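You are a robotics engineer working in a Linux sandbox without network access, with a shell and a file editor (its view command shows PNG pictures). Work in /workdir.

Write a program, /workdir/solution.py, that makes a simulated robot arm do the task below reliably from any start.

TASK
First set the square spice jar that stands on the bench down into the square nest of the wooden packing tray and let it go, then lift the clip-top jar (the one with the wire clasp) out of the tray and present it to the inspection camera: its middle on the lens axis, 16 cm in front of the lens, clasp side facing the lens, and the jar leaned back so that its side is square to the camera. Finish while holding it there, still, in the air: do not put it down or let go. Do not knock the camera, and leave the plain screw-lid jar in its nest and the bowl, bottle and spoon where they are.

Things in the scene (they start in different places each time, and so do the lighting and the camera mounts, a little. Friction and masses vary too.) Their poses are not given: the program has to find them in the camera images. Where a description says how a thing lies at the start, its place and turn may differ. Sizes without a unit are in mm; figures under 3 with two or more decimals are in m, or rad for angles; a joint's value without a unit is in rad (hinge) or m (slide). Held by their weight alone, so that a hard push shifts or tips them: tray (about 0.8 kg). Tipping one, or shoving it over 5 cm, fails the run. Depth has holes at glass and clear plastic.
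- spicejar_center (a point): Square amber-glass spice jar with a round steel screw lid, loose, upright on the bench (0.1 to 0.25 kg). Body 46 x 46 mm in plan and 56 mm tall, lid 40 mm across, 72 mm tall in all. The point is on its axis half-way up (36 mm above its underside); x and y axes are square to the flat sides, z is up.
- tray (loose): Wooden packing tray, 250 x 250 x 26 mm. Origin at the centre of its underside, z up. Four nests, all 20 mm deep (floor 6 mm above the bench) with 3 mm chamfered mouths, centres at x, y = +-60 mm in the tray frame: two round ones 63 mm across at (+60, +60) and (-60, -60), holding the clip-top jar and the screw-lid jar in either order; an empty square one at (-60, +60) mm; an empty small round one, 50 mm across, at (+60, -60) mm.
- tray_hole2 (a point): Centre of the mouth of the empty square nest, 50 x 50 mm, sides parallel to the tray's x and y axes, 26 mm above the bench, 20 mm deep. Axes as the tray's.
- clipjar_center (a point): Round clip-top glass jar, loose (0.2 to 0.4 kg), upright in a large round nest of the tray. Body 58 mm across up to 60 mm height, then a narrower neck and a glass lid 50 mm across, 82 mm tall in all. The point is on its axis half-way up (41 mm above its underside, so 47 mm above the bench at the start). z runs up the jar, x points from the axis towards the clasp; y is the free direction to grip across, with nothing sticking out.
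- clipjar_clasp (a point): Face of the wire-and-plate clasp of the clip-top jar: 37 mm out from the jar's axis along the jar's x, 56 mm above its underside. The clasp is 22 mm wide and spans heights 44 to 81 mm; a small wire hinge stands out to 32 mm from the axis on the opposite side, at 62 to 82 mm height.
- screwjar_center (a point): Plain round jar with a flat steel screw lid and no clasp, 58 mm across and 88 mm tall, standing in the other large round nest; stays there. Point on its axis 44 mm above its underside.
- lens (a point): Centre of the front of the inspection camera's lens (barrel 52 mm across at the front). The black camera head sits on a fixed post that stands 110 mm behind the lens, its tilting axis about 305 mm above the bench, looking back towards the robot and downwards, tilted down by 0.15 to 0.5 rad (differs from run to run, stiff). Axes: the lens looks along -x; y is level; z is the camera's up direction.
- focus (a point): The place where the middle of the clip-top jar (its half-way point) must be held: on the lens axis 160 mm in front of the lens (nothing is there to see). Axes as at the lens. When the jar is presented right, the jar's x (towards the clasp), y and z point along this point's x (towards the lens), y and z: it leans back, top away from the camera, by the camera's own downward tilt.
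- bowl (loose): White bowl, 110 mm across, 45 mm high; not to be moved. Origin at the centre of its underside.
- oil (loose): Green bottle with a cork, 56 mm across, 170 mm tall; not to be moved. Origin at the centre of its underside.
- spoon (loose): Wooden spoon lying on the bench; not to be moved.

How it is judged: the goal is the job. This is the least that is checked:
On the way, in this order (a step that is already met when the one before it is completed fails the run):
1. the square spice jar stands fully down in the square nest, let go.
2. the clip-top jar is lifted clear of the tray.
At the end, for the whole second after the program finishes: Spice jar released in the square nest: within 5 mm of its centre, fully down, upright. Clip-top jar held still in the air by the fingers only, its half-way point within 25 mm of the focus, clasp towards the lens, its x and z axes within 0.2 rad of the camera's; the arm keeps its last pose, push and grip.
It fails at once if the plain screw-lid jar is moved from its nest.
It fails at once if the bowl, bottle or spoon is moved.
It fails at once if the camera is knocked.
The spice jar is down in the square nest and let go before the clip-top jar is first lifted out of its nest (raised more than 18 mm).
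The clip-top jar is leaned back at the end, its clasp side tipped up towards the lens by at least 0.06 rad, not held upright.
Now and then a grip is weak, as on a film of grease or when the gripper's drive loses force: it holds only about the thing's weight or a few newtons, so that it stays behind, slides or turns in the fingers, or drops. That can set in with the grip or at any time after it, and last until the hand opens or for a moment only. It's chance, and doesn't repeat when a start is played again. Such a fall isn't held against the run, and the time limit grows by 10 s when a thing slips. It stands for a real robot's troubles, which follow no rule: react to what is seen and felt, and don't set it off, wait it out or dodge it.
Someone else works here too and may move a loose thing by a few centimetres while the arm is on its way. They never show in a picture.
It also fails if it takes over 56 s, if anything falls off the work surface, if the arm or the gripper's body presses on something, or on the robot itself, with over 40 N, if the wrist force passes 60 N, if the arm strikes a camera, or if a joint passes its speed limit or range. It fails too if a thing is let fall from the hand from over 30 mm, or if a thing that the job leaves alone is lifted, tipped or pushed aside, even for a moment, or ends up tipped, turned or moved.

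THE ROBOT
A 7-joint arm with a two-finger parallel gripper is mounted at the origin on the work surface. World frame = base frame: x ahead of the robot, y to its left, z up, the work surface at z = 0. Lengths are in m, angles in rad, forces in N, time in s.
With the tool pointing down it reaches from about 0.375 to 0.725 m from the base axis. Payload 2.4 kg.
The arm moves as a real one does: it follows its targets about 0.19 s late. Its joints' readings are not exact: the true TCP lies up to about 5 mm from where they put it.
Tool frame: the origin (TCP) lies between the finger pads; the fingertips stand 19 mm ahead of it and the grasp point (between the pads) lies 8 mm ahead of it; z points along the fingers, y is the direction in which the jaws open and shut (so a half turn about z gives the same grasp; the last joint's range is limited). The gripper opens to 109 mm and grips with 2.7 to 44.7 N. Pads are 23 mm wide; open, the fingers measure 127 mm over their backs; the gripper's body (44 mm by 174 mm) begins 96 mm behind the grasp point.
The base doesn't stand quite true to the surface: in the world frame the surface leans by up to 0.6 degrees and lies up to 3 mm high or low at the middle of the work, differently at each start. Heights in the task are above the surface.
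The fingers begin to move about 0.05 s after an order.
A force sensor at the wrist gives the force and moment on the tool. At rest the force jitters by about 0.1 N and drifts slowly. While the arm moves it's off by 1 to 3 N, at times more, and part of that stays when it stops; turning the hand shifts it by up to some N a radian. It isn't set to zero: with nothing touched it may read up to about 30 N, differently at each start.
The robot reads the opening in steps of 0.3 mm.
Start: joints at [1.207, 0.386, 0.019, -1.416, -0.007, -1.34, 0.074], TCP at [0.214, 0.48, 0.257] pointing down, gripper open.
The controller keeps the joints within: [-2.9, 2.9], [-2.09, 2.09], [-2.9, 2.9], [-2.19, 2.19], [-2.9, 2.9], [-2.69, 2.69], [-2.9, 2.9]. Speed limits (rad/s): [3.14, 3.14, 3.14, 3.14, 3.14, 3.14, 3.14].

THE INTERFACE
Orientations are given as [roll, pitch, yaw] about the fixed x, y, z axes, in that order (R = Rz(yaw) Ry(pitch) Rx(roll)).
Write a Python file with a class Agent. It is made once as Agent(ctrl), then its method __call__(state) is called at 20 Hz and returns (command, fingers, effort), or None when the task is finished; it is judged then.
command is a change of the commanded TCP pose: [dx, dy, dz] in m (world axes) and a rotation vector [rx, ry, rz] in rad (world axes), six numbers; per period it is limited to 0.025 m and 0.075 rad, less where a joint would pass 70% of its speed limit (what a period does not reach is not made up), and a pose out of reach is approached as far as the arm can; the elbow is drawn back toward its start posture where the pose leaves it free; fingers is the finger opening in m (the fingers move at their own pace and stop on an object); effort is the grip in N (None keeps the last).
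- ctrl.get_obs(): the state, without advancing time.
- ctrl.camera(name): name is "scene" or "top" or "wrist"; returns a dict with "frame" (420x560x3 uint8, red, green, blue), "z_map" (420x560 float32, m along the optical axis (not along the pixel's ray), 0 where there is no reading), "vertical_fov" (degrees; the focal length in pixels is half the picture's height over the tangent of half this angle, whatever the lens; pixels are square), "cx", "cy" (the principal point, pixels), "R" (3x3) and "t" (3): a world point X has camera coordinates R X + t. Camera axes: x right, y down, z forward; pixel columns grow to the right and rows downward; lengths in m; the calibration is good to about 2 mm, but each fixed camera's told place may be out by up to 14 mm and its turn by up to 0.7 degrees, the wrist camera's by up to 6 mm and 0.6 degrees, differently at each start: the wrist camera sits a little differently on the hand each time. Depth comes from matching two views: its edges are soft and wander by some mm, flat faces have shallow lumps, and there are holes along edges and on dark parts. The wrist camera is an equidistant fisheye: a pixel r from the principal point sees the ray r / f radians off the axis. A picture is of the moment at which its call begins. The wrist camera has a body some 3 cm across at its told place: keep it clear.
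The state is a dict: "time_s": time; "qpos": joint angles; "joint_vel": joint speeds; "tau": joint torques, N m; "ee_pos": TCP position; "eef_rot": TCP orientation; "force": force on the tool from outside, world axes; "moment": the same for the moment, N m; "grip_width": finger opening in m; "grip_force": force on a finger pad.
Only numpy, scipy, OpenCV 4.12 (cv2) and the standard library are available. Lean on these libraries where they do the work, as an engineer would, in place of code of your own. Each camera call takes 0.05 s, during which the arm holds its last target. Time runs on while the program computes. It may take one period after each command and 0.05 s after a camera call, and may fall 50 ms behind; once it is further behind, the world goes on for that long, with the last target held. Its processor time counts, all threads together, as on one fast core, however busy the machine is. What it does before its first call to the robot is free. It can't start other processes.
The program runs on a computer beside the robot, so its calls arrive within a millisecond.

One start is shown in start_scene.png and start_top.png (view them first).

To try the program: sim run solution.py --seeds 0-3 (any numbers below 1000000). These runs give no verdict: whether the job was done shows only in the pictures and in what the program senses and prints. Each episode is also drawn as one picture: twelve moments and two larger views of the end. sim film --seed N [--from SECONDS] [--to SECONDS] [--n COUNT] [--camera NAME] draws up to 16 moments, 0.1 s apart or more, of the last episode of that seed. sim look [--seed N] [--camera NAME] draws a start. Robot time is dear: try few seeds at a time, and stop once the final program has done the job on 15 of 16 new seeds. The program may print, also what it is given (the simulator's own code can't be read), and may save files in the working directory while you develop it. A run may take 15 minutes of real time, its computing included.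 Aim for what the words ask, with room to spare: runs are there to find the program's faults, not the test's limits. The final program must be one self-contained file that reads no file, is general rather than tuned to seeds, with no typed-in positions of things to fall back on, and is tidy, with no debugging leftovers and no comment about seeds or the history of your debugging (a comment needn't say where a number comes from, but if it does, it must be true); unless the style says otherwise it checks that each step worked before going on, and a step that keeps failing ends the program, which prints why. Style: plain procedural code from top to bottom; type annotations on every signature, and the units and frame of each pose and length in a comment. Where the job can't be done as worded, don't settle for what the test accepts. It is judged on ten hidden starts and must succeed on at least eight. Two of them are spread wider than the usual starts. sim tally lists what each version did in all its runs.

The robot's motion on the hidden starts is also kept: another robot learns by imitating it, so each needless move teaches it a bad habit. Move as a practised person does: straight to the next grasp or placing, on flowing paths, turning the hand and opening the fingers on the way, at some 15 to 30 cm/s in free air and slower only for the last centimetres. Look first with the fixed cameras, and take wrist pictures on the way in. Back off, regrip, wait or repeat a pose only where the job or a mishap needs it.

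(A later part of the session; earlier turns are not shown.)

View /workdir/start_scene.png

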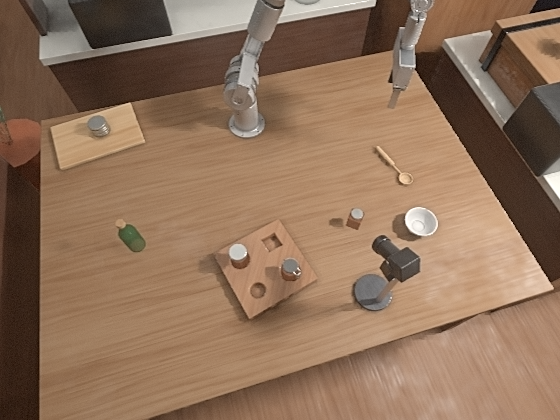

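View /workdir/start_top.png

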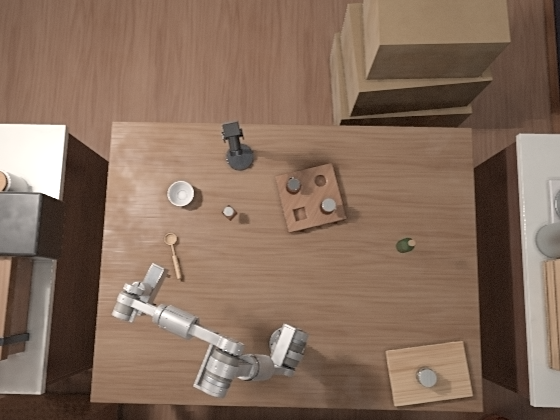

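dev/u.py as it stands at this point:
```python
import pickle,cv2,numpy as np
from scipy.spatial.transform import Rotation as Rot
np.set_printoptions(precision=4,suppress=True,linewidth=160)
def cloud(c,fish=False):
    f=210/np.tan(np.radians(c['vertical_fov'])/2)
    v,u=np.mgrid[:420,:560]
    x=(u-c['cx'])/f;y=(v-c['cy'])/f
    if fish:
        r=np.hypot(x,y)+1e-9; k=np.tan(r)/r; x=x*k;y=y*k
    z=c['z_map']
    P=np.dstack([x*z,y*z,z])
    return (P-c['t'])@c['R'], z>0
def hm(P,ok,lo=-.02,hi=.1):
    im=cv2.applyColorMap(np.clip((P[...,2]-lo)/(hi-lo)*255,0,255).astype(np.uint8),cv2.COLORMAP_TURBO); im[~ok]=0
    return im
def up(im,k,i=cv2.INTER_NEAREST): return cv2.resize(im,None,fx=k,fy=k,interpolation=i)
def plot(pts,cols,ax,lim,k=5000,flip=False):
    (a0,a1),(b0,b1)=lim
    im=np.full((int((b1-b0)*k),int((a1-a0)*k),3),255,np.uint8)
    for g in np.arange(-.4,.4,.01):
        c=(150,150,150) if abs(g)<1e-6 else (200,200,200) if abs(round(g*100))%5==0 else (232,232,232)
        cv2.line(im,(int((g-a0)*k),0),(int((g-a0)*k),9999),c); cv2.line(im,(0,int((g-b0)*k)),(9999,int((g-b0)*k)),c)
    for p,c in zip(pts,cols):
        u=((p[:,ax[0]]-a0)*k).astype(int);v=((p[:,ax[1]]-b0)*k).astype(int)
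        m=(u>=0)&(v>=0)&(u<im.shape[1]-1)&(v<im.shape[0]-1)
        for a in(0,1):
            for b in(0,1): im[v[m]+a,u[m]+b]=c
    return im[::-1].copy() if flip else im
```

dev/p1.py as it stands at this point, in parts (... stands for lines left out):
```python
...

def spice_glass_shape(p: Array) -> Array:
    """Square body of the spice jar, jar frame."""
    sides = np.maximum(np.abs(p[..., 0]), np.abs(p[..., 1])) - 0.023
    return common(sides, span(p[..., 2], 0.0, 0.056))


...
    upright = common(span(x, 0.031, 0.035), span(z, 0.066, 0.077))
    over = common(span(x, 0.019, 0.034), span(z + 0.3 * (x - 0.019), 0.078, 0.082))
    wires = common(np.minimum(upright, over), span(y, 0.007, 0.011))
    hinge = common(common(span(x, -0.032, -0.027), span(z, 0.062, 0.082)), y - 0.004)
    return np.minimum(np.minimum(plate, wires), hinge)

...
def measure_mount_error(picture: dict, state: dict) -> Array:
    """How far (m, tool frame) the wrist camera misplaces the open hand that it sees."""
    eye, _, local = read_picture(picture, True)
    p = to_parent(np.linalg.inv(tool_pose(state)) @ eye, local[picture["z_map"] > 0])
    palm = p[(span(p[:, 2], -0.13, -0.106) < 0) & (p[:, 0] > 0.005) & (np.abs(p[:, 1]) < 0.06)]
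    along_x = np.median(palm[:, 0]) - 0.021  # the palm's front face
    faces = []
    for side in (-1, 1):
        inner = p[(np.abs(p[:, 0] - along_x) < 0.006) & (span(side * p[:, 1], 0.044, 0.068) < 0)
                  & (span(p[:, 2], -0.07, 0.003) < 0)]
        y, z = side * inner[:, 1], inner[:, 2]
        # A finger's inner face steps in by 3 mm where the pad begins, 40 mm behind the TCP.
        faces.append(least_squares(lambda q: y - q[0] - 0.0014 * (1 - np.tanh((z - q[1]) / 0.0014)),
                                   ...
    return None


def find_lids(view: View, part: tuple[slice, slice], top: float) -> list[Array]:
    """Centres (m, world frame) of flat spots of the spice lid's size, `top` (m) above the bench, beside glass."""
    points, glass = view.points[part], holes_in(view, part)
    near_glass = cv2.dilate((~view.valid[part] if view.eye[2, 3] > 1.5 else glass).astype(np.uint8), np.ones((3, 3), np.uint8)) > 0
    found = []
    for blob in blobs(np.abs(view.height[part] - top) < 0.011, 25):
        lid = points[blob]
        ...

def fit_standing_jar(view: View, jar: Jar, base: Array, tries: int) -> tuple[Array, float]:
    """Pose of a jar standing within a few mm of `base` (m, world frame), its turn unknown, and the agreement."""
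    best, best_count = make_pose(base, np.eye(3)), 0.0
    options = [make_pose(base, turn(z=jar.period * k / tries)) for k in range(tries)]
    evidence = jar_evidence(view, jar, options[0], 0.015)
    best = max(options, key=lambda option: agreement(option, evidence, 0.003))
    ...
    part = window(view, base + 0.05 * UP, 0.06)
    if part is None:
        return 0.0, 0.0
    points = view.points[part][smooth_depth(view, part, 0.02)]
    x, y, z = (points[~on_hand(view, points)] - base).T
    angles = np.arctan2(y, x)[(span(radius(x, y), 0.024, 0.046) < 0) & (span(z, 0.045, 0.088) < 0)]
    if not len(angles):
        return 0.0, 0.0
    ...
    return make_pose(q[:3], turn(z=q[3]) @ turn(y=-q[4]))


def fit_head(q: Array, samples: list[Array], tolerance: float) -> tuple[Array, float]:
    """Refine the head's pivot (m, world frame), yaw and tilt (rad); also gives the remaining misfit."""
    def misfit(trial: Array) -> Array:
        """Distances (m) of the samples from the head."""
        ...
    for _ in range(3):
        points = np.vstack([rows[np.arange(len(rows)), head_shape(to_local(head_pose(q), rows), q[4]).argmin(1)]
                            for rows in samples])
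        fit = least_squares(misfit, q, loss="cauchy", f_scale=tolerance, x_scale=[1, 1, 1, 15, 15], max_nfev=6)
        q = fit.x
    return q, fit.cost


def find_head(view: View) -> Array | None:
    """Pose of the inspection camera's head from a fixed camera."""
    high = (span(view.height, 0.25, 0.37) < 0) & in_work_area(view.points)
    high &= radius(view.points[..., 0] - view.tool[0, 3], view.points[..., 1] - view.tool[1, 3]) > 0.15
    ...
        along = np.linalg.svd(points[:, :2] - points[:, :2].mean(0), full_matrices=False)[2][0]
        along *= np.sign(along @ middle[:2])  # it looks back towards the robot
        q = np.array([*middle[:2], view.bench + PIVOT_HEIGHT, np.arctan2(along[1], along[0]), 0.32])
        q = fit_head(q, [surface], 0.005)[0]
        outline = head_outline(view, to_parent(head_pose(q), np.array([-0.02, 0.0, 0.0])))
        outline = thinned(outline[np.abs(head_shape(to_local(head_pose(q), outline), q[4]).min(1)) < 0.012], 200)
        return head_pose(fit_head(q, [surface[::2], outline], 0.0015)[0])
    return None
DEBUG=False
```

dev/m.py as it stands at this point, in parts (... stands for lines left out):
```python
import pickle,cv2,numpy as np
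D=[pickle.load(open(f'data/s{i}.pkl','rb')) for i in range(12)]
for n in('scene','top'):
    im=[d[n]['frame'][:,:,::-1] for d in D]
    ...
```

```bash
cd /workdir; python3 - <<'E'
s=open('dev/p1.py').read()
s=s.replace("DEBUG=False\n","")
s=s.replace('''    sides = np.maximum(np.abs(p[..., 0]), np.abs(p[..., 1])) - 0.023
    return common(sides, span(p[..., 2], 0.0, 0.056))''','''    sides = common(np.abs(p[..., 0]) - 0.020, np.abs(p[..., 1]) - 0.020)
    return common(sides, span(p[..., 2], 0.003, 0.053)) - 0.003''')
s=s.replace("hinge = common(common(span(x, -0.032, -0.027), span(z, 0.062, 0.082)), y - 0.004)","hinge = common(common(span(x + 0.25 * (0.082 - z), -0.027, -0.023), span(z, 0.062, 0.082)), y - 0.004)")
s=s.replace('''    best, best_count = make_pose(base, np.eye(3)), 0.0
''','')
s=s.replace("def fit_head(q: Array, samples: list[Array], tolerance: float) -> tuple[Array, float]:","def fit_head(q: Array, samples: list[Array], tolerance: float) -> Array:")
s=s.replace("yaw and tilt (rad); also gives the remaining misfit.","yaw and tilt (rad) to within about `tolerance` (m).")
s=s.replace('''        fit = least_squares(misfit, q, loss="cauchy", f_scale=tolerance, x_scale=[1, 1, 1, 15, 15], max_nfev=6)
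        q = fit.x
    return q, fit.cost''','''        q = least_squares(misfit, q, loss="cauchy", f_scale=tolerance, x_scale=[1, 1, 1, 15, 15], max_nfev=6).x
    return q''')
s=s.replace("q = fit_head(q, [surface], 0.005)[0]","q = fit_head(q, [surface], 0.005)").replace("return head_pose(fit_head(q, [surface[::2], outline], 0.0015)[0])","return fit_head(q, [surface[::2], outline], 0.0015)")
s=s.replace('''"""Pose of the inspection camera's head from a fixed camera."""''','''"""The head's pivot x, y, z (m, world frame), yaw and tilt (rad) from the scene camera."""''')
s=s.replace('''def find_lids(view: View, part: tuple[slice, slice], top: float) -> list[Array]:''','''def find_lids(view: View, part: tuple[slice, slice], top: float) -> list[Array]:''')
s=s.replace('''    points, glass = view.points[part], holes_in(view, part)
    near_glass = cv2.dilate((~view.valid[part] if view.eye[2, 3] > 1.5 else glass).astype(np.uint8), np.ones((3, 3), np.uint8)) > 0
''','''    points = view.points[part]
    near_glass = cv2.dilate((~view.valid[part]).astype(np.uint8), np.ones((3, 3), np.uint8)) > 0
''')
s=s.replace("local[picture[\"z_map\"] > 0])\n    palm","local[span(picture[\"z_map\"], 0.01, 0.22) < 0])\n    palm")
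s=s.replace("        y, z = side * inner[:, 1], inner[:, 2]","        y, z = side * inner[::2, 1], inner[::2, 2]")
s+='''

def recheck_head(view: View, q: Array) -> Array | None:
    """The head's pivot x, y (m, world frame) and yaw (rad) as the top camera sees them, starting from `q`."""
    high = view.points[np.abs(view.height - 0.32) < 0.04]
    high = high[radius(high[:, 0] - q[0], high[:, 1] - q[1]) < 0.14]
    if len(high) < 60:
        return None
    found = np.r_[high[:, :2].mean(0) + 0.012 * head_pose(q)[:2, 0], q[3]]
    outline = head_outline(view, np.r_[high[:, :2].mean(0), view.bench + PIVOT_HEIGHT])[:, ::2]

    def misfit(trial: Array) -> Array:
        """Distances (m) of the outline's rays from the head."""
        pose = head_pose(np.r_[trial[:2], view.bench + PIVOT_HEIGHT, trial[2], q[4]])
        return head_shape(to_local(pose, outline), q[4]).min(1)

    for tolerance in (0.005, 0.002):
        found = least_squares(misfit, found, loss="cauchy", f_scale=tolerance, x_scale=[1, 1, 15], max_nfev=8).x
    return found


def screw_lid_score(view: View, base: Array) -> float:
    """From +1 (steel lid) to -1 (glass only): what tops a jar standing at `base` (m, world frame)."""
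    lid = base + 0.085 * UP
    part = window(view, lid, 0.012)
    if part is None:
        return 0.0
    return float((np.abs(view.points[part][..., 2] - lid[2]) < 0.015).mean() - (~view.valid[part]).mean())


def find_clutter(view: View, known: list[tuple[Array, float]]) -> Array:
    """Padded balls (x, y, z, radius; m, world frame) round all that stands outside the known (centre, radius) spots."""
    mask = smooth_depth(view, np.s_[:, :], 0.03) & (span(view.height, 0.025, 0.2) < 0) & in_work_area(view.points)
    for centre, reach in known:
        mask &= radius(view.points[..., 0] - centre[0], view.points[..., 1] - centre[1]) > reach
    balls = [np.zeros((0, 4))]
    for blob in blobs(mask, 12):
        points = view.points[blob]
        top = points[points[:, 2] > points[:, 2].max() - 0.015].mean(0)
        if top[2] - view.bench > 0.13:  # the bottle: only its cork gives depth
            profile = ((0.03, 0.028), (0.06, 0.028), (0.09, 0.028), (0.125, 0.018), (0.145, 0.014), (0.16, 0.014))
            balls.append([[*top[:2], view.bench + z, size + 0.025] for z, size in profile])
        else:
            cells = np.unique(np.round(points / 0.025), axis=0, return_index=True)[1]
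            balls.append(np.c_[points[cells], np.full(len(cells), 0.025)])
    return np.vstack(balls)
'''
open('dev/p1.py','w').write(s)
E
cat > dev/p2.py <<'E'


# ---------------------------------------------------------------- keeping track of the scene

@dataclass
class Run:
    """The robot's state and all that is known of the scene. Poses are in the world frame."""
    ctrl: Any
    state: dict
    tool: Array  # the TCP as the joints read it
    wanted: Array  # where the TCP was last asked to go
    sent: list[Array]  # the sum of all commands, for each of the last periods, newest first
    droop: Array = field(default_factory=lambda: np.zeros(6))  # m, rad: by how much the arm falls short of `sent`
    opening: float = 0.109  # m, as ordered
    mount_error: Array = field(default_factory=lambda: np.zeros(3))  # m, tool frame
    looked_at: float = -np.inf  # s, time of the last wrist picture
    bench: float = 0.0  # m, world z of the bench under the hand
    tray: Array = field(default_factory=lambda: np.eye(4))
    tray_seen_at: float = -np.inf  # s
    head: Array = field(default_factory=lambda: np.eye(4))
    clutter: Array = field(default_factory=lambda: np.zeros((0, 4)))  # balls: x, y, z, radius (m)
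    clip_nest: int = 0  # which of ROUND_NESTS the clip-top jar belongs in
    spice: Jar = field(default_factory=lambda: Jar(
        "spice jar", spice_glass_shape, spice_lid_shape, 0.046, 0.072, 0.046, np.pi / 2))
    clip: Jar = field(default_factory=lambda: Jar(
        "clip-top jar", clip_glass_shape, clasp_shape, 0.058, 0.082, 0.050, 2 * np.pi))


class JobFailed(Exception):
    """A step cannot be done; the message says why."""


def survey(run: Run) -> None:
    """Find everything with the fixed cameras, and bring it into the wrist camera's (the arm's) frame."""
    pictures = [run.ctrl.camera(name) for name in ("scene", "top", "wrist")]
    run.mount_error = measure_mount_error(pictures[2], run.state)
    scene, top = (make_view(picture, run.state, None) for picture in pictures[:2])
    wrist = make_view(pictures[2], run.state, run.mount_error)

    tray, head = find_tray(scene), find_head(scene)
    if tray is None or head is None:
        raise JobFailed(f"the scene camera does not show the {'tray' if tray is None else 'inspection camera'}")
    top_shift = np.array([0.0, 0.0, top.bench - scene.bench])  # m: top camera's reading less the scene camera's
    second = recheck_head(top, head)
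    if second is not None and abs(second[2] - head[3]) < 0.12:
        top_shift[:2] = second[:2] - head[:2]
        head[3] += 0.4 * (second[2] - head[3])

    spice = None
    for view, shift in ((scene, np.zeros(3)), (top, top_shift)):
        for lid in find_lids(view, np.s_[:, :], run.spice.height):
            if spice is None and in_work_area(lid) and np.abs(to_local(tray, lid - shift)[:2]).max() > 0.125:
                spice = fit_standing_jar(view, run.spice, lid - run.spice.height * UP, 6)[0]
                spice[:3, 3] -= shift
    if spice is None:
        raise JobFailed("neither fixed camera shows the spice jar")

    nests = to_parent(tray, ROUND_NESTS)
    run.clip_nest = int(np.argmin([screw_lid_score(scene, nest) + screw_lid_score(top, nest + top_shift)
                                   for nest in nests]))
    clip = make_pose(nests[run.clip_nest], turn(z=clasp_direction(scene, nests[run.clip_nest])[0]))
    clutter = find_clutter(scene, [(spice[:3, 3], 0.05), (head[:3], 0.07), *((nest, 0.06) for nest in nests),
                                   (tray[:3, 3], 0.18)])

    shift = np.r_[top_shift[:2] / 2, wrist.bench - scene.bench]  # m: from the scene camera's reading to the arm's
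    for lid in find_lids(wrist, np.s_[:, :], run.spice.height):
        if length((lid - spice[:3, 3])[:2]) < 0.045:
            shift[:2] = (lid - spice[:3, 3])[:2]
    run.tray, run.head, run.spice.pose, run.clip.pose = (
        nudged(pose, np.r_[shift, 0, 0, 0]) for pose in (tray, head_pose(head), spice, clip))
    run.clutter, run.bench = clutter + np.r_[shift, 0], wrist.bench
    track_spice_jar(run, wrist)


def on_tray(run: Run, point: Array) -> bool:
    """Whether a point (m, world frame) is over the tray."""
    return bool(np.abs(to_local(run.tray, point)[:2]).max() < 0.125)


def track_tray(run: Run, view: View) -> None:
    """Update the tray's pose, and with it the jars that stand in it."""
    tray, count, share = fit_slab(view, run.tray, tray_outline, TRAY_TOP, 0.25)
    if count > 90 and share > 0.55:
        for jar in (run.spice, run.clip):
            if jar.in_hand is None and on_tray(run, jar.pose[:3, 3]):
                jar.pose = tray @ np.linalg.inv(run.tray) @ jar.pose
        run.tray, run.tray_seen_at = tray, view.time


def track_post(run: Run, view: View) -> None:
    """Correct the inspection camera's place, and the clutter's with it, from the foot of its post."""
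    ahead = turn(z=heading(run.head))[:, 0] * FOOT_AHEAD
    guess = run.head[:3, 3] - ahead
    foot, count, share = fit_slab(view, make_pose(guess, np.eye(3)), foot_outline, FOOT_TOP, 0.1)
    shift = foot[:3, 3] + PIVOT_HEIGHT * UP - guess
    if count > 100 and share > 0.6 and length(shift) < 0.04:
        run.head = nudged(run.head, np.r_[0.6 * shift, 0, 0, 0])
        run.clutter = run.clutter + np.r_[0.6 * shift, 0]


def keep_turn(jar: Jar, pose: Array) -> Array:
    """Of the poses in which the jar looks the same, the one nearest to where it was."""
    steps = round(wrap(heading(jar.pose) - heading(pose)) / jar.period)
    return pose @ make_pose(np.zeros(3), turn(z=steps * jar.period))


def track_spice_jar(run: Run, view: View) -> None:
    """Update the pose of the spice jar where it stands, on the bench or in its nest."""
    jar = run.spice
    part = window(view, jar.pose[:3, 3] + 0.06 * UP, 0.1)
    if part is None:
        return
    floor = NEST_FLOOR if on_tray(run, jar.pose[:3, 3]) else 0.0
    for lid in find_lids(view, part, floor + jar.height):
        pose, count = fit_standing_jar(view, jar, lid - jar.height * UP, 6)
        if count > 100:
            jar.pose, jar.seen_at = keep_turn(jar, pose), view.time


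def track_clip_jar(run: Run, view: View) -> None:
    """Update the pose of the clip-top jar where it stands."""
    jar = run.clip
    yaw, votes = clasp_direction(view, jar.pose[:3, 3])
    if votes < 40:
        return
    guess = make_pose(jar.pose[:3, 3], turn(z=yaw))
    evidence = jar_evidence(view, jar, guess, 0.008)
    pose = fit_pose(guess, evidence, STANDING, (0.004, 0.003, 0.002, 0.0015))
    if agreement(pose, evidence[:1], 0.002) > 25 and agreement(pose, evidence[1:], 0.002) > 25:
        jar.pose, jar.seen_at = pose, view.time


def track_held_jar(view: View, jar: Jar) -> None:
    """Update how a jar sits in the fingers; it may have slid or turned there."""
    guess = view.tool @ jar.in_hand
    evidence = jar_evidence(view, jar, guess, 0.025)
    slack = np.array([0.01, 0.01, 0.01, 0.1, 0.1, 0.1])
    pose = fit_pose(guess, evidence, slack, (0.006, 0.004, 0.003, 0.002, 0.0015, 0.0015))
    if agreement(pose, evidence[1:], 0.002) > 40:
        jar.pose, jar.in_hand, jar.seen_at = pose, np.linalg.inv(view.tool) @ pose, view.time


def look(run: Run) -> None:
    """Take a wrist picture and update whatever it shows."""
    state = run.ctrl.get_obs()
    view = make_view(run.ctrl.camera("wrist"), state, run.mount_error)
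    run.looked_at, run.bench = view.time, view.bench
    track_tray(run, view)
    track_post(run, view)
    for jar, track in ((run.spice, track_spice_jar), (run.clip, track_clip_jar)):
        if jar.in_hand is None:
            track(run, view)
        else:
            track_held_jar(view, jar)


def focus_pose(run: Run) -> Array:
    """Pose of the clip-top jar when its middle is at the focus and it is square to the lens."""
    return run.head @ make_pose([-LENS_AHEAD - FOCUS_AHEAD, 0.0, -run.clip.height / 2], np.eye(3))


def nest_pose(run: Run, nest: Array, yaw: float) -> Array:
    """Pose of a jar standing in a nest (m, tray frame), turned by `yaw` (rad) from the tray's axes."""
    return run.tray @ make_pose(nest, turn(z=yaw))


# ---------------------------------------------------------------- planning

SHOULDER = np.array([0.0, 0.0, 0.226])  # m, world frame
WRIST_BEHIND = 0.320  # m, from the TCP back to the wrist joint
UPPER_ARM, FOREARM = 0.468, 0.356  # m
CRUISE, ACCELERATION = 0.25, 0.7  # m/s, m/s^2
TURN_RATE = 0.95  # rad/s


@dataclass
class Path:
    """Timed TCP poses (world frame): straight out, a free curve, straight in."""
    times: Array  # s from its start
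    poses: Array
    leaves_at: float  # s, end of the straight way out
    enters_at: float  # s, start of the straight way in


def obstacles(run: Run, ignored: Jar | None) -> Array:
    """Balls (x, y, z, radius; m, world frame), margins included, that the hand must stay out of."""
    barrel = to_parent(run.head, np.outer([-0.068, -0.045, -0.02, 0.015], [1.0, 0.0, 0.0]))
    post = run.head[:3, 3] + turn(z=heading(run.head))[:, 0] * 0.024 - np.outer(np.arange(0.05, 0.3, 0.03), UP)
    balls = [run.clutter, np.c_[barrel, [0.06, 0.06, 0.065, 0.08]], np.c_[post, np.full(len(post), 0.045)]]
    standing = [(nest_pose(run, ROUND_NESTS[1 - run.clip_nest], 0.0), 0.088)]
    standing += [(jar.pose, jar.height) for jar in (run.spice, run.clip) if jar is not ignored and jar.in_hand is None]
    rim = 0.02 * np.array([[1.0, 0.0], [0.0, 1.0], [-1.0, 0.0], [0.0, -1.0]])
    for pose, height in standing:
        for z in (height - 0.012, height - 0.045):
            balls.append(np.c_[to_parent(pose, np.c_[rim, np.full(4, z)]), np.full(4, 0.028)])
    return np.vstack(balls)


def hand_shape(p: Array, opening: float) -> Array:
    """Fingers (`opening` m apart), palm, wrist and wrist camera, tool frame."""
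    x, y, z = np.abs(p[..., 0]), np.abs(p[..., 1]), p[..., 2]
    fingers = common(common(x - 0.012, span(y - opening / 2, 0.0, 0.009)), span(z, -0.09, 0.019))
    palm = common(common(x - 0.022, y - 0.087), span(z, -0.19, -0.088))
    neck = common(radius(x, y) - 0.025, span(z, -0.32, -0.19))
    wrist = radius(radius(x, y), z + 0.345) - 0.07
    camera = np.linalg.norm(p - [0.082, 0.0175, -0.162], axis=-1) - 0.02
    return np.min([fingers, palm, neck, wrist, camera], axis=0)


def twist_of(poses: Array) -> Array:
    """Turn (rad) of the tool's x axis from pointing away from the base: about the last joint's angle."""
    return wrap(np.arctan2(poses[..., 0, 1], -poses[..., 1, 1]) - np.arctan2(poses[..., 1, 3], poses[..., 0, 3]))


def trouble(poses: Array, balls: Array, opening: float, load: tuple[Jar, Array] | None) -> Array:
    """Per TCP pose, how far (m) it intrudes on the obstacles or on the arm's limits.

    `load` is a carried jar with its pose in the tool frame.
    """
    local = (balls[None, :, :3] - poses[:, None, :3, 3]) @ poses[:, :3, :3]
    distance = hand_shape(local, opening)
    if load is not None:
        p = to_local(load[1], local)
        distance = np.minimum(distance, common(radius(p[..., 0], p[..., 1]) - 0.034, span(p[..., 2], 0, load[0].height)))
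    intrusion = np.maximum(balls[:, 3] - distance, 0).max(1)
    to_wrist = poses[:, :3, 3] - WRIST_BEHIND * poses[:, :3, 2] - SHOULDER
    reach = np.linalg.norm(to_wrist, axis=1)
    # With the elbow up, the forearm dips below the shoulder-wrist line; in line with the tool it is singular.
    at_wrist = np.arccos(np.clip((FOREARM ** 2 + reach ** 2 - UPPER_ARM ** 2) / (2 * FOREARM * reach), -1, 1))
    dip, azimuth = at_wrist - np.arcsin(to_wrist[:, 2] / reach), np.arctan2(to_wrist[:, 1], to_wrist[:, 0])
    forearm = np.c_[np.cos(dip) * np.cos(azimuth), np.cos(dip) * np.sin(azimuth), -np.sin(dip)]
    bend = np.arccos(np.clip((forearm * poses[:, :3, 2]).sum(1), -1, 1))
    return (intrusion + 2 * np.maximum(span(reach, 0.400, 0.79), 0) + 0.05 * np.maximum(0.3 - bend, 0)
            + 0.2 * np.maximum(np.abs(twist_of(poses)) - 2.65, 0))


def twist_between(start: Array, end: Array) -> float:
    """Turn (rad about world z) between two TCP poses that keeps the last joint inside its range."""
    return float(twist_of(end) - twist_of(start) + wrap(np.arctan2(end[1, 3], end[0, 3]) - np.arctan2(start[1, 3], start[0, 3])))


def grip_pose(jar: Jar, yaw: float, lean: float) -> Array:
    """TCP pose in the jar's frame: from above, turned by `yaw`, the wrist leaned back by `lean` (rad)."""
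    return make_pose(jar.grip_height * UP, turn(z=yaw) @ turn(y=-lean) @ turn(x=np.pi))


def end_cost(run: Run, start: Array, end: Array, back: Array, balls: Array, load: tuple[Jar, Array] | None) -> float:
    """Badness of going from TCP pose `start` to `end`, entering it from `back` (m, world frame) away."""
    poses = np.array([end, nudged(end, np.r_[back, 0, 0, 0])])
    return float(100 * trouble(poses, balls, 0.085, load).max() + 0.1 * abs(twist_between(start, end))
                 + 0.1 * abs(twist_of(end)))


def choose_grip(run: Run, jar: Jar, destinations: list[Array]) -> Array:
    """The TCP pose (jar frame) that best suits both taking the jar and bringing it to one of the poses given."""
    yaws = np.arange(4) * np.pi / 2 if jar is run.spice else (0.0, -0.25, 0.25, -0.5, 0.5)
    balls, options = obstacles(run, jar), []
    for yaw, lean in product(yaws, (0.0, 0.15, -0.15, 0.3, -0.3, 0.45, -0.45)):
        grip = grip_pose(jar, yaw, lean)
        tool = jar.pose @ grip
        cost = end_cost(run, run.wanted, tool, -0.08 * tool[:3, 2], balls, None) + abs(lean)
        options.append((cost + (abs(yaw) if jar is run.clip else 0.0), grip, tool))
    best_cost, best = np.inf, options[0][1]
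    for cost, grip, tool in sorted(options, key=lambda option: option[0]):
        if cost < best_cost:
            cost += min(end_cost(run, tool, pose @ grip, 0.03 * UP, balls, None) for pose in destinations)
            if cost < best_cost:
                best_cost, best = cost, grip
    return best


def curve(start: Array, end: Array, handles: Array, bulge: Array, count: int) -> Array:
    """TCP poses along a cubic with end `handles` and a mid-way `bulge` (m, world frame), turning on the way."""
    u = np.linspace(0, 1, count)[:, None]
    a, b = start[:3, 3], end[:3, 3]
    points = ((1 - u) ** 3 * a + 3 * u * (1 - u) ** 2 * (a + handles[0]) + 3 * u ** 2 * (1 - u) * (b + handles[1])
              + u ** 3 * b + np.sin(np.pi * u) ** 2 * bulge)
    share = 0.5 * u + 0.5 * u * u * (3 - 2 * u)
    share = share * np.minimum(1, 0.5 + 4 * u) + (1 - share) * np.maximum(0, 4 * u - 3.5)
    twist = twist_between(start, end)
    swing = turn_between(start, nudged(end, np.r_[0, 0, 0, 0, 0, -twist]))
    poses = np.tile(np.eye(4), (count, 1, 1))
    poses[:, :3, 3] = points
    poses[:, :3, :3] = (Rotation.from_rotvec(share * twist * UP) * Rotation.from_rotvec(share * swing)).as_matrix() @ start[:3, :3]
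    return poses


def plan_path(run: Run, goal: Array, way_out: Array, way_in: Array, entry_speed: float) -> Path:
    """A clear path to the TCP pose `goal`.

    It leaves straight along `way_out`, and arrives straight from `way_in` away (both m, world frame)
    at `entry_speed` (m/s).
    """
    start, entry = nudged(run.wanted, np.r_[way_out, 0, 0, 0]), nudged(goal, np.r_[way_in, 0, 0, 0])
    load = next(((jar, jar.in_hand) for jar in (run.spice, run.clip) if jar.in_hand is not None), None)
    balls, distance = obstacles(run, None), length(gap(start, entry)[:3])
    outward = np.r_[start[:2, 3] + entry[:2, 3], 0.0]
    outward /= length(outward)
    out_unit, in_unit = (way / (length(way) + 1e-9) for way in (way_out, way_in))
    best_cost, best = np.inf, None
    for bulge, (first, last) in product((0.0, -0.04, 0.04, -0.08, -0.13), ((0.04, 0.05), (0.08, 0.05), (0.14, 0.09), (0.04, 0.015))):
        handles = np.array([first * out_unit, last * in_unit]) * min(1.0, 0.2 + distance / 0.12)
        poses = curve(start, entry, handles, bulge * outward, 16)
        intrusion = trouble(poses, balls, run.state["grip_width"] if load else run.opening, load)
        if load is not None:  # the jar's underside must clear the tray
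            under = to_local(run.tray, (poses @ load[1])[:, :3, 3])
            intrusion += np.maximum(0.01 - common(np.abs(under[:, :2]).max(1) - 0.165, under[:, 2] - TRAY_TOP), 0)
        cost = (np.linalg.norm(np.diff(poses[:, :3, 3], axis=0), axis=1).sum() + 20 * intrusion.max()
                + 20 * intrusion.mean() + (0.08 if last < 0.04 else 0.0))
        if cost < best_cost:
            best_cost, best = cost, (handles, bulge * outward)
        if intrusion.max() == 0 and bulge == 0:
            break
    free = curve(start, entry, *best, 48)
    leaving = [nudged(run.wanted, np.r_[share * way_out, 0, 0, 0]) for share in np.arange(8) / 8 if way_out.any()]
    entering = [nudged(goal, np.r_[share * way_in, 0, 0, 0]) for share in np.arange(11, -1, -1) / 12 if way_in.any()]
    poses = np.array([*leaving, *free, *entering])
    first_in = len(leaving) + len(free) - 1
    times = path_times(poses, first_in, entry_speed)
    return Path(times, poses, times[len(leaving)], times[first_in])


def path_times(poses: Array, first_slow: int, slow_speed: float) -> Array:
    """Times (s) for TCP poses under the speed limits; from pose `first_slow` on, at most `slow_speed` (m/s)."""
    moves = np.diff(poses[:, :3, 3], axis=0)
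    turns = Rotation.from_matrix(poses[1:, :3, :3] @ poses[:-1, :3, :3].transpose(0, 2, 1)).magnitude()
    steps = np.maximum(np.linalg.norm(moves, axis=1), turns * CRUISE / TURN_RATE) + 1e-9
    bends = np.linalg.norm(np.diff(moves / steps[:, None], axis=0), axis=1) / steps[1:] + 1e-9
    speeds = np.r_[0.0, np.minimum(CRUISE, np.sqrt(1.5 * ACCELERATION / bends)), 0.0]
    speeds[first_slow:] = np.minimum(speeds[first_slow:], slow_speed)
    for i in range(1, len(speeds)):
        speeds[i] = min(speeds[i], np.sqrt(speeds[i - 1] ** 2 + 2 * ACCELERATION * steps[i - 1]))
    for i in range(len(speeds) - 2, -1, -1):
        speeds[i] = min(speeds[i], np.sqrt(speeds[i + 1] ** 2 + 2 * ACCELERATION * steps[i]))
    return np.r_[0.0, np.cumsum(2 * steps / (speeds[1:] + speeds[:-1]))]


def pose_at(path: Path, time: float) -> Array:
    """The path's TCP pose `time` (s) after its start."""
    place = np.interp(time, path.times, np.arange(len(path.times)))
    index = min(int(place), len(path.times) - 2)
    return nudged(path.poses[index], (place - index) * gap(path.poses[index], path.poses[index + 1]))


# ---------------------------------------------------------------- moving

PERIOD = 0.05  # s
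LOOK_EVERY = 0.24  # s between wrist pictures on the move
GRIP_FORCE = 30.0  # N
LAG = np.array([0.06, 0.10, 0.13, 0.15, 0.17, 0.17, 0.14, 0.08])  # share of the arm's pose due to each past command


def step(run: Run, wanted: Array, free: bool = True) -> Steps:
    """Ask for a TCP pose for one period. In free air, also learn by how much the arm falls short."""
    change = gap(run.sent[0], nudged(wanted, run.droop))
    change = np.r_[capped(change[:3], 0.0249), capped(change[3:], 0.0749)]
    before = run.state["time_s"]
    run.wanted, sent = wanted, nudged(run.sent[0], change)
    yield change, run.opening, GRIP_FORCE
    held = max(0, round((run.state["time_s"] - before) / PERIOD) - 1)  # periods spent on pictures
    run.sent = ([sent] + run.sent[:1] * held + run.sent)[:len(LAG)]
    run.tool = tool_pose(run.state)
    if free:
        run.droop += 0.2 * (LAG @ [gap(run.tool, pose) for pose in run.sent] - run.droop)


def follow(run: Run, path: Path, goal: Callable[[], Array], seen_at: Callable[[], float],
           alarm: Callable[[], str], touch_from: float = np.inf) -> Steps:
    """Follow a path while bending it towards the latest `goal()` (TCP pose); returns "" or what went wrong.

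    The straight way in is entered only on a fresh sighting (`seen_at()`, s) and once the bend is made.
    From `touch_from` (s on the path) on, contact is expected, and no pictures hold up the force readings.
    """
    clock, last, pace, waited = 0.0, run.ctrl.get_obs()["time_s"], 1.0, 0.0
    bend = np.zeros(6)
    while True:
        if clock < touch_from and run.state["time_s"] - run.looked_at > LOOK_EVERY:
            look(run)
        if problem := alarm():
            return problem
        now = run.ctrl.get_obs()["time_s"] + PERIOD
        elapsed, last = min(now - last, 2 * PERIOD), now
        left = gap(path.poses[-1], goal()) - bend
        if length((left + bend)[:3]) > 0.07 or length((left + bend)[3:]) > 0.9:
            return "moved"
        if clock >= path.leaves_at:
            bend += np.r_[capped(0.4 * left[:3], 0.008), capped(0.4 * left[3:], 0.035)]
        off = max(length(left[:3]) / 0.004, length(left[3:]) / 0.06)
        if clock > path.enters_at and off > 3:
            return "moved"
        ready = off < 1 and now - seen_at() < 0.7
        if ready or clock > path.enters_at:
            pace = min(1.0, pace + 0.35)
        else:
            pace = min(1.0, (path.enters_at - clock) / 0.25)
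            waited += elapsed * (1 - pace)
            if waited > 1.5:
                return "not seen"
        clock += pace * elapsed
        yield from step(run, nudged(pose_at(path, clock), bend), clock < touch_from)
        if clock >= path.times[-1]:
            return ""


def shift_hand(run: Run, change: Array, speed: float) -> Steps:
    """Move the hand straight by `change` (m, world frame) at about `speed` (m/s)."""
    start, count = run.wanted, int(length(change) / speed / PERIOD) + 2
    for u in np.arange(1, count + 1) / count:
        yield from step(run, nudged(start, np.r_[u * u * (3 - 2 * u) * change, 0, 0, 0]))


def stop_short(run: Run, back: Array) -> Steps:
    """Stop at once: ask for the pose that the hand has now, moved by `back` (m, world frame)."""
    wanted = nudged(run.tool, np.r_[back, 0, 0, 0])
    for _ in range(3):
        yield from step(run, wanted, False)


# ---------------------------------------------------------------- the job

ATTEMPTS = 5


def way_up(run: Run) -> Array:
    """The move (m, world frame) that takes the empty fingers clear of any jar between or beside them."""
    tops = [jar.pose[2, 3] + jar.height + 0.025 for jar in (run.spice, run.clip)
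            if length((jar.pose[:3, 3] - run.wanted[:3, 3])[:2]) < 0.09]
    rise = max(tops, default=0.0) - run.wanted[2, 3]
    return run.wanted[:3, 2] / run.wanted[2, 2] * rise if rise > 0.002 else np.zeros(3)


def let_go(run: Run, jar: Jar) -> Steps:
    """Open the fingers and wait until they are off the jar."""
    if jar.in_hand is not None:
        jar.pose, jar.in_hand = run.tool @ jar.in_hand, None
    run.opening = run.clip.width + 0.03
    for _ in range(16):
        if run.state["grip_width"] > jar.width + 0.008:
            break
        yield from step(run, run.wanted, False)


def take(run: Run, jar: Jar, destinations: list[Array]) -> Steps:
    """Reach for a standing jar and grip it so that it can go to one of the poses given; returns "" or the problem."""
    grip = choose_grip(run, jar, destinations)
    goal = jar.pose @ grip
    run.opening = jar.width + 0.03
    way_in = -goal[:3, 2] * (jar.height - jar.grip_height + 0.03)
    path = plan_path(run, goal, way_up(run), way_in, 0.13)
    rest = run.state["force"].copy()

    def alarm() -> str:
        """What has gone wrong on the way, if anything."""
        if jar is run.clip and not packed(run):
            return "spice jar out of place"
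        return "bumped" if length(run.state["force"] - rest) > 14 else ""

    problem = yield from follow(run, path, lambda: jar.pose @ grip, lambda: jar.seen_at, alarm)
    if problem == "bumped":
        yield from stop_short(run, 0.01 * UP)
    if problem:
        return problem

    run.opening = jar.width - 0.02
    widths = []
    while len(widths) < 20 and not (len(widths) > 3 and widths[-2] - widths[-1] < 0.0005):
        yield from step(run, run.wanted, len(widths) < 3)
        widths.append(run.state["grip_width"])
    if abs(widths[-1] - jar.width) > 0.004:
        yield from let_go(run, jar)
        return f"closed to {widths[-1] * 1000:.0f} mm"
    jar.in_hand = np.linalg.inv(run.tool) @ jar.pose
    look(run)
    return ""


def grip_trouble(run: Run, jar: Jar, first: Array | None) -> str:
    """ "dropped", "slipped" (from its pose `first` in the tool frame, if given) or ""."""
    if run.state["grip_width"] < jar.width - 0.012 or run.looked_at - jar.seen_at > 0.7:
        return "dropped"
    if first is not None:
        middle = make_pose(jar.grip_height * UP, np.eye(3))
        change = gap(first @ middle, jar.in_hand @ middle)
        if length(change[:3]) > 0.006 or length(change[3:]) > 0.2 or run.state["grip_width"] < jar.width - 0.004:
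            return "slipped"
    return ""


def lift_out(run: Run, jar: Jar) -> Array:
    """The move (m, world frame) that takes a held jar off the bench or out of its nest."""
    base = (run.wanted @ jar.in_hand)[:3, 3]
    rise = run.bench + (TRAY_TOP + 0.008 if on_tray(run, base) else 0.01) - base[2]
    return rise * UP if rise > 0.002 else np.zeros(3)


def set_down(run: Run, jar: Jar, seat: Callable[[], Array], watch_slip: bool) -> Steps:
    """Carry the held jar to the pose `seat()`, feel it down and let go; returns "" or the problem."""
    def goal() -> Array:
        """The TCP pose that seats the jar."""
        return seat() @ np.linalg.inv(jar.in_hand)

    def above() -> float:
        """How far (m) the jar is above its seat."""
        return float((run.tool @ jar.in_hand)[2, 3] - seat()[2, 3])

    def pressing() -> float:
        """How hard (N) the jar is pushed up, compared with free air."""
        return float(run.state["force"][2] - np.median(hanging[-8:]))

    def alarm() -> str:
        """What has gone wrong on the way, if anything."""
        if above() > depth + 0.004 or len(hanging) < 8:
            hanging.append(run.state["force"][2])
        if pressing() > 7 and length(gap(run.tool, goal())[:2]) < 0.02:
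            return "blocked" if above() > 0.004 else "down"
        return grip_trouble(run, jar, first)

    nested = on_tray(run, seat()[:3, 3])
    depth = TRAY_TOP - NEST_FLOOR if nested else 0.0  # m, from the first possible touch down to the seat
    first, hanging = jar.in_hand if watch_slip else None, [run.state["force"][2]]
    path = plan_path(run, goal(), lift_out(run, jar), (depth + 0.014) * UP, 0.05)
    problem = yield from follow(run, path, goal, lambda: run.tray_seen_at if nested else run.looked_at, alarm,
                                path.enters_at + 0.15)
    if problem == "blocked":
        yield from stop_short(run, 0.004 * UP)
    if problem not in ("", "down"):
        return problem
    for _ in range(12):
        if pressing() > 3 and above() < 0.004:
            break
        yield from step(run, nudged(run.wanted, np.r_[0, 0, -0.0004, 0, 0, 0]), False)
    look(run)
    if abs(jar.pose[2, 3] - seat()[2, 3]) > 0.004:
        return "blocked"
    run.wanted = make_pose([*run.wanted[:2, 3], run.tool[2, 3]], run.wanted[:3, :3])
    yield from let_go(run, jar)
    return ""


def packed(run: Run) -> bool:
    """Whether the spice jar was last seen let go and fully down in the square nest."""
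    off = to_local(run.tray, run.spice.pose[:3, 3]) - SQUARE_NEST
    return run.spice.in_hand is None and length(off[:2]) < 0.005 and abs(off[2]) < 0.004


def rescue(run: Run, jar: Jar, problem: str) -> Steps:
    """After a slip, put the jar down at the nearest safe place so that it can be gripped anew."""
    raise JobFailed(f"{jar.name} {problem}")
    yield


def square_seats(run: Run) -> list[Array]:
    """The spice jar's four poses in the square nest."""
    return [nest_pose(run, SQUARE_NEST, k * np.pi / 2) for k in range(4)]


def pack_spice_jar(run: Run) -> Steps:
    """Bring the spice jar from wherever it is into the square nest and let it go."""
    jar, problem = run.spice, ""
    for _ in range(2 * ATTEMPTS):
        problem = "" if jar.in_hand is not None else (yield from take(run, jar, square_seats(run)))
        if not problem:
            grip, balls = np.linalg.inv(jar.in_hand), obstacles(run, jar)
            quarter = np.argmin([end_cost(run, run.wanted, seat @ grip, 0.03 * UP, balls, None) for seat in square_seats(run)])
            problem = yield from set_down(run, jar, lambda: square_seats(run)[quarter], True)
        if problem in ("slipped", "dropped"):
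            yield from rescue(run, jar, problem)
        if packed(run):
            return
        print(f"{run.state['time_s']:.1f} s, {jar.name}: {problem or 'not seated'}")
    raise JobFailed(f"the spice jar would not go into its nest: {problem or 'not seated'}")


def present(run: Run) -> Steps:
    """Carry the held clip-top jar to the focus and see it come to rest there; returns "" or the problem."""
    jar, first = run.clip, run.clip.in_hand

    def goal() -> Array:
        """The TCP pose that puts the jar at the focus."""
        return focus_pose(run) @ np.linalg.inv(jar.in_hand)

    path = plan_path(run, goal(), lift_out(run, jar), np.zeros(3), CRUISE)
    if problem := (yield from follow(run, path, goal, lambda: jar.seen_at, lambda: grip_trouble(run, jar, first))):
        return problem
    for _ in range(5):
        for _ in range(7):
            yield from step(run, run.wanted)
        look(run)
        if problem := grip_trouble(run, jar, first):
            return problem
        middle = make_pose(jar.height / 2 * UP, np.eye(3))
        off = gap(run.tool @ jar.in_hand @ middle, focus_pose(run) @ middle)
        if length(off[:3]) < 0.007 and length(off[3:]) < 0.07:
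            return ""
        yield from step(run, goal())
    return f"stays {length(off[:3]) * 1000:.0f} mm and {length(off[3:]):.2f} rad from the focus"


def do_job(run: Run) -> Steps:
    """The whole job, from the first look to the jar held at the focus."""
    survey(run)
    jar, problem = run.clip, ""
    for _ in range(2 * ATTEMPTS):
        if not packed(run):
            yield from pack_spice_jar(run)
        problem = "" if jar.in_hand is not None else (yield from take(run, jar, [focus_pose(run)]))
        problem = problem or (yield from present(run))
        if not problem:
            return
        print(f"{run.state['time_s']:.1f} s, {jar.name}: {problem}")
        if problem in ("slipped", "dropped"):
            yield from rescue(run, jar, problem)
    raise JobFailed(f"the clip-top jar could not be presented: {problem}")


class Agent:
    """Hands each period's state to the job and its next command back to the robot."""

    def __init__(self, ctrl: Any) -> None:
        state = ctrl.get_obs()
        tool = tool_pose(state)
        self.run = Run(ctrl, state, tool, tool, [tool] * len(LAG))
        self.steps = do_job(self.run)

    def __call__(self, state: dict) -> tuple | None:
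        self.run.state = state
        try:
            return next(self.steps, None)
        except JobFailed as failure:
            print(f"Stopped: {failure}")
            return None
E
cat dev/p1.py dev/p2.py > solution.py
cat > dev/t5.py <<'E'
from u import *
import sys;sys.path.insert(0,'.')
import solution as S,time
def desc(T): return 'None' if T is None else '%s yaw %.2f lean %.2f'%(T[:3,3].round(3),S.heading(T),np.arcsin(T[2,0]))
class C:
    def __init__(s,d):s.d=d
    def camera(s,n):return s.d[n]
    def get_obs(s):return s.d['st']
for i in range(12):
    d=pickle.load(open(f'data/s{i}.pkl','rb'));r=S.Agent(C(d)).run
    t=time.perf_counter();S.survey(r);print(i,'t %.2f'%(time.perf_counter()-t),'nest',r.clip_nest,'clip',desc(r.clip.pose),'spice',desc(r.spice.pose),'focus',desc(S.focus_pose(r)),len(r.clutter),r.clutter[r.clutter[:,2]>.15])
    for jar,dest in((r.spice,S.square_seats(r)),(r.clip,[S.focus_pose(r)])):
        t=time.perf_counter();g=S.choose_grip(r,jar,dest);G=jar.pose@g;t1=time.perf_counter()
        r.opening=jar.width+.03;p=S.plan_path(r,G,S.way_up(r),-G[:3,2]*.06,.13);t2=time.perf_counter()
        b=S.obstacles(r,jar);print('    grip',desc(G),'T %.2f'%p.times[-1],'tr %.3f'%S.trouble(p.poses,b,r.opening,None).max(),'cpu %.3f %.3f'%(t1-t,t2-t1),end='')
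        r.wanted=G;jar.in_hand=np.linalg.inv(g);D=min(dest,key=lambda D:S.end_cost(r,G,D@g,.03*S.UP,b,None))
        p=S.plan_path(r,D@g,S.lift_out(r,jar),.034*S.UP*(jar is r.spice),.05 if jar is r.spice else .25)
        print('  to',desc(D@g),'T %.2f'%p.times[-1],'tr %.3f'%S.trouble(p.poses,b,jar.width,(jar,jar.in_hand)).max(),'zmax %.3f'%p.poses[:,2,3].max())
        jar.in_hand=None;jar.pose=D;r.wanted=D@g
E
OMP_NUM_THREADS=1 python3 dev/t5.py
```

```text
0 t 0.15 nest 1 clip [ 0.435 -0.318  0.015] yaw 0.00 lean 0.00 spice [0.389 0.309 0.009] yaw 1.08 lean -0.00 focus [0.527 0.227 0.229] yaw -0.32 lean 0.19 46 [[ 0.3392 -0.4317  0.1538  0.039 ]
 [ 0.3392 -0.4317  0.1688  0.039 ]]
    grip [0.389 0.309 0.055] yaw 1.08 lean -0.00 T 1.94 tr 0.000 cpu 0.006 0.002  to [ 0.475 -0.205  0.061] yaw -0.35 lean 0.00 T 3.28 tr 0.000 zmax 0.118
    grip [ 0.435 -0.318  0.065] yaw 0.00 lean 0.00 T 1.69 tr 0.004 cpu 0.006 0.002  to [0.518 0.23  0.279] yaw -0.32 lean 0.19 T 2.91 tr 0.002 zmax 0.279
1 t 0.11 nest 1 clip [ 0.589 -0.18   0.012] yaw 0.26 lean 0.00 spice [0.491 0.129 0.006] yaw 0.16 lean 0.00 focus [ 0.607 -0.019  0.213] yaw 0.17 lean 0.24 30 [[ 0.3748 -0.4497  0.1511  0.039 ]
 [ 0.3748 -0.4497  0.1661  0.039 ]]
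    grip [0.491 0.129 0.052] yaw 0.16 lean 0.00 T 2.73 tr 0.000 cpu 0.006 0.002  to [ 0.552 -0.066  0.058] yaw 0.32 lean 0.00 T 2.00 tr 0.000 zmax 0.115
    grip [ 0.589 -0.18   0.062] yaw 0.26 lean 0.00 T 1.69 tr 0.004 cpu 0.006 0.002  to [ 0.595 -0.021  0.261] yaw 0.17 lean 0.24 T 1.44 tr 0.000 zmax 0.261
2 t 0.10 nest 1 clip [ 0.54  -0.211  0.01 ] yaw -1.05 lean 0.00 spice [0.509 0.333 0.004] yaw 0.44 lean 0.00 focus [0.64  0.041 0.2  ] yaw -0.11 lean 0.30 28 [[ 0.381  -0.4255  0.1641  0.039 ]]
    grip [0.509 0.333 0.05 ] yaw 0.44 lean 0.00 T 2.27 tr 0.000 cpu 0.006 0.002  to [ 0.574 -0.096  0.056] yaw -0.29 lean 0.00 T 2.91 tr 0.000 zmax 0.113
    grip [ 0.54  -0.211  0.06 ] yaw -1.05 lean 0.00 T 1.94 tr 0.004 cpu 0.006 0.002  to [0.626 0.043 0.248] yaw -0.11 lean 0.30 T 1.82 tr 0.000 zmax 0.248
3 t 0.11 nest 1 clip [ 0.464 -0.285  0.006] yaw -0.39 lean 0.00 spice [0.528 0.226 0.   ] yaw 0.04 lean 0.00 focus [0.645 0.253 0.157] yaw -0.34 lean 0.49 28 [[ 0.3542 -0.4022  0.1603  0.039 ]]
    grip [0.528 0.226 0.046] yaw 0.04 lean 0.00 T 2.58 tr 0.000 cpu 0.006 0.003  to [ 0.457 -0.165  0.052] yaw 0.06 lean 0.00 T 2.77 tr 0.000 zmax 0.110
    grip [ 0.464 -0.285  0.056] yaw -0.39 lean 0.00 T 1.69 tr 0.004 cpu 0.006 0.002  to [0.622 0.261 0.201] yaw -0.34 lean 0.49 T 2.91 tr 0.000 zmax 0.202
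4 t 0.11 nest 1 clip [ 0.57  -0.284  0.014] yaw -0.65 lean 0.00 spice [0.495 0.262 0.008] yaw 0.30 lean 0.00 focus [ 0.64  -0.031  0.17 ] yaw 0.11 lean 0.46 34 [[ 0.3692 -0.4054  0.1525  0.039 ]
 [ 0.3692 -0.4054  0.1675  0.039 ]]
    grip [0.495 0.262 0.054] yaw 0.30 lean 0.00 T 2.38 tr 0.000 cpu 0.005 0.002  to [ 0.603 -0.169  0.06 ] yaw -0.28 lean -0.00 T 2.95 tr 0.000 zmax 0.117
    grip [ 0.57  -0.284  0.064] yaw -0.65 lean 0.00 T 1.69 tr 0.004 cpu 0.006 0.002  to [ 0.618 -0.034  0.215] yaw 0.11 lean 0.46 T 1.72 tr 0.000 zmax 0.215
5 t 0.11 nest 0 clip [ 0.638 -0.156  0.012] yaw -1.05 lean 0.00 spice [0.472 0.228 0.006] yaw 0.97 lean 0.00 focus [0.573 0.188 0.213] yaw 0.04 lean 0.24 54 [[ 0.3449  0.9402  0.1508  0.039 ]
 [ 0.3449  0.9402  0.1658  0.039 ]
 [ 0.4047 -0.4143  0.1508  0.039 ]
 [ 0.4047 -0.4143  0.1658  0.039 ]]
    grip [0.472 0.228 0.052] yaw 0.97 lean 0.00 T 2.39 tr 0.000 cpu 0.006 0.002  to [ 0.519 -0.139  0.058] yaw -0.14 lean 0.00 T 2.69 tr 0.000 zmax 0.115
    grip [ 0.638 -0.156  0.062] yaw -1.05 lean 0.00 T 2.08 tr 0.004 cpu 0.006 0.002  to [0.561 0.187 0.261] yaw 0.04 lean 0.24 T 2.17 tr 0.000 zmax 0.261
6 t 0.10 nest 0 clip [ 0.663 -0.138  0.015] yaw -0.26 lean 0.00 spice [0.618 0.273 0.009] yaw 1.13 lean 0.00 focus [0.54  0.194 0.225] yaw 0.10 lean 0.20 48 [[ 0.4184 -0.4814  0.1541  0.039 ]
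 [ 0.4184 -0.4814  0.1691  0.039 ]]
    grip [0.618 0.273 0.055] yaw -0.44 lean 0.30 T 2.78 tr 0.000 cpu 0.008 0.002  to [ 0.544 -0.13   0.061] yaw -0.07 lean 0.30 T 2.85 tr 0.000 zmax 0.118
    grip [ 0.663 -0.138  0.065] yaw -0.26 lean 0.00 T 1.80 tr 0.004 cpu 0.006 0.002  to [0.53  0.193 0.274] yaw 0.10 lean 0.20 T 2.16 tr 0.000 zmax 0.274
7 t 0.10 nest 1 clip [ 0.448 -0.07   0.012] yaw 0.13 lean 0.00 spice [0.382 0.202 0.006] yaw 0.01 lean -0.00 focus [0.59  0.073 0.222] yaw -0.21 lean 0.21 44 [[ 0.3407 -0.4209  0.1513  0.039 ]
 [ 0.3407 -0.4209  0.1663  0.039 ]]
    grip [0.382 0.202 0.052] yaw 0.01 lean -0.00 T 2.33 tr 0.000 cpu 0.006 0.002  to [0.471 0.048 0.058] yaw -0.19 lean 0.00 T 1.91 tr 0.000 zmax 0.116
    grip [ 0.448 -0.07   0.062] yaw 0.13 lean 0.00 T 1.69 tr 0.004 cpu 0.006 0.002  to [0.58  0.075 0.271] yaw -0.21 lean 0.21 T 1.59 tr 0.000 zmax 0.271
8 t 0.10 nest 0 clip [ 0.635 -0.098  0.009] yaw -0.13 lean 0.00 spice [0.493 0.39  0.003] yaw 0.00 lean 0.00 focus [0.538 0.022 0.223] yaw 0.30 lean 0.18 33 [[ 0.3189 -0.4609  0.1625  0.039 ]]
    grip [0.493 0.39  0.049] yaw 0.00 lean 0.00 T 2.24 tr 0.000 cpu 0.006 0.002  to [ 0.518 -0.121  0.055] yaw 0.20 lean -0.00 T 3.22 tr 0.000 zmax 0.112
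    grip [ 0.635 -0.098  0.059] yaw -0.13 lean 0.00 T 1.69 tr 0.004 cpu 0.006 0.002  to [0.53  0.02  0.272] yaw 0.30 lean 0.18 T 1.48 tr 0.000 zmax 0.272
9 t 0.10 nest 0 clip [ 0.516 -0.241  0.009] yaw 0.79 lean 0.00 spice [0.439 0.299 0.003] yaw 0.50 lean 0.00 focus [0.572 0.176 0.177] yaw -0.16 lean 0.40 29 [[ 0.2775 -0.5081  0.1628  0.039 ]]
    grip [0.439 0.299 0.049] yaw 0.50 lean 0.00 T 2.12 tr 0.000 cpu 0.006 0.002  to [ 0.398 -0.265  0.055] yaw 0.20 lean 0.00 T 3.43 tr 0.000 zmax 0.112
    grip [ 0.516 -0.241  0.059] yaw 0.79 lean 0.00 T 1.80 tr 0.004 cpu 0.006 0.002  to [0.552 0.179 0.223] yaw -0.16 lean 0.40 T 2.36 tr 0.000 zmax 0.223
10 t 0.11 nest 1 clip [ 0.487 -0.225  0.015] yaw 0.39 lean 0.00 spice [0.532 0.387 0.009] yaw 1.26 lean -0.00 focus [0.619 0.012 0.175] yaw -0.17 lean 0.44 33 [[ 0.3677 -0.4171  0.1537  0.039 ]
 [ 0.3677 -0.4171  0.1687  0.039 ]]
    grip [0.532 0.387 0.055] yaw 1.26 lean -0.00 T 2.28 tr 0.000 cpu 0.007 0.002  to [ 0.517 -0.108  0.061] yaw -0.25 lean 0.00 T 3.22 tr 0.000 zmax 0.118
    grip [ 0.487 -0.225  0.065] yaw 0.39 lean 0.00 T 1.85 tr 0.004 cpu 0.006 0.002  to [0.598 0.015 0.22 ] yaw -0.17 lean 0.44 T 1.72 tr 0.000 zmax 0.220
11 t 0.10 nest 0 clip [ 0.58  -0.037  0.003] yaw -0.92 lean 0.00 spice [ 0.375  0.306 -0.003] yaw 0.31 lean -0.00 focus [ 0.59  -0.042  0.21 ] yaw 0.33 lean 0.22 27 [[ 0.3389 -0.459   0.1575  0.039 ]]
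    grip [0.375 0.306 0.043] yaw 0.31 lean -0.00 T 1.99 tr 0.000 cpu 0.006 0.002  to [0.466 0.    0.049] yaw -0.32 lean 0.00 T 2.46 tr 0.000 zmax 0.107
    grip [ 0.58  -0.037  0.053] yaw -0.92 lean 0.00 T 1.82 tr 0.004 cpu 0.006 0.002  to [ 0.579 -0.045  0.259] yaw 0.33 lean 0.22 T 1.84 tr 0.000 zmax 0.259
```

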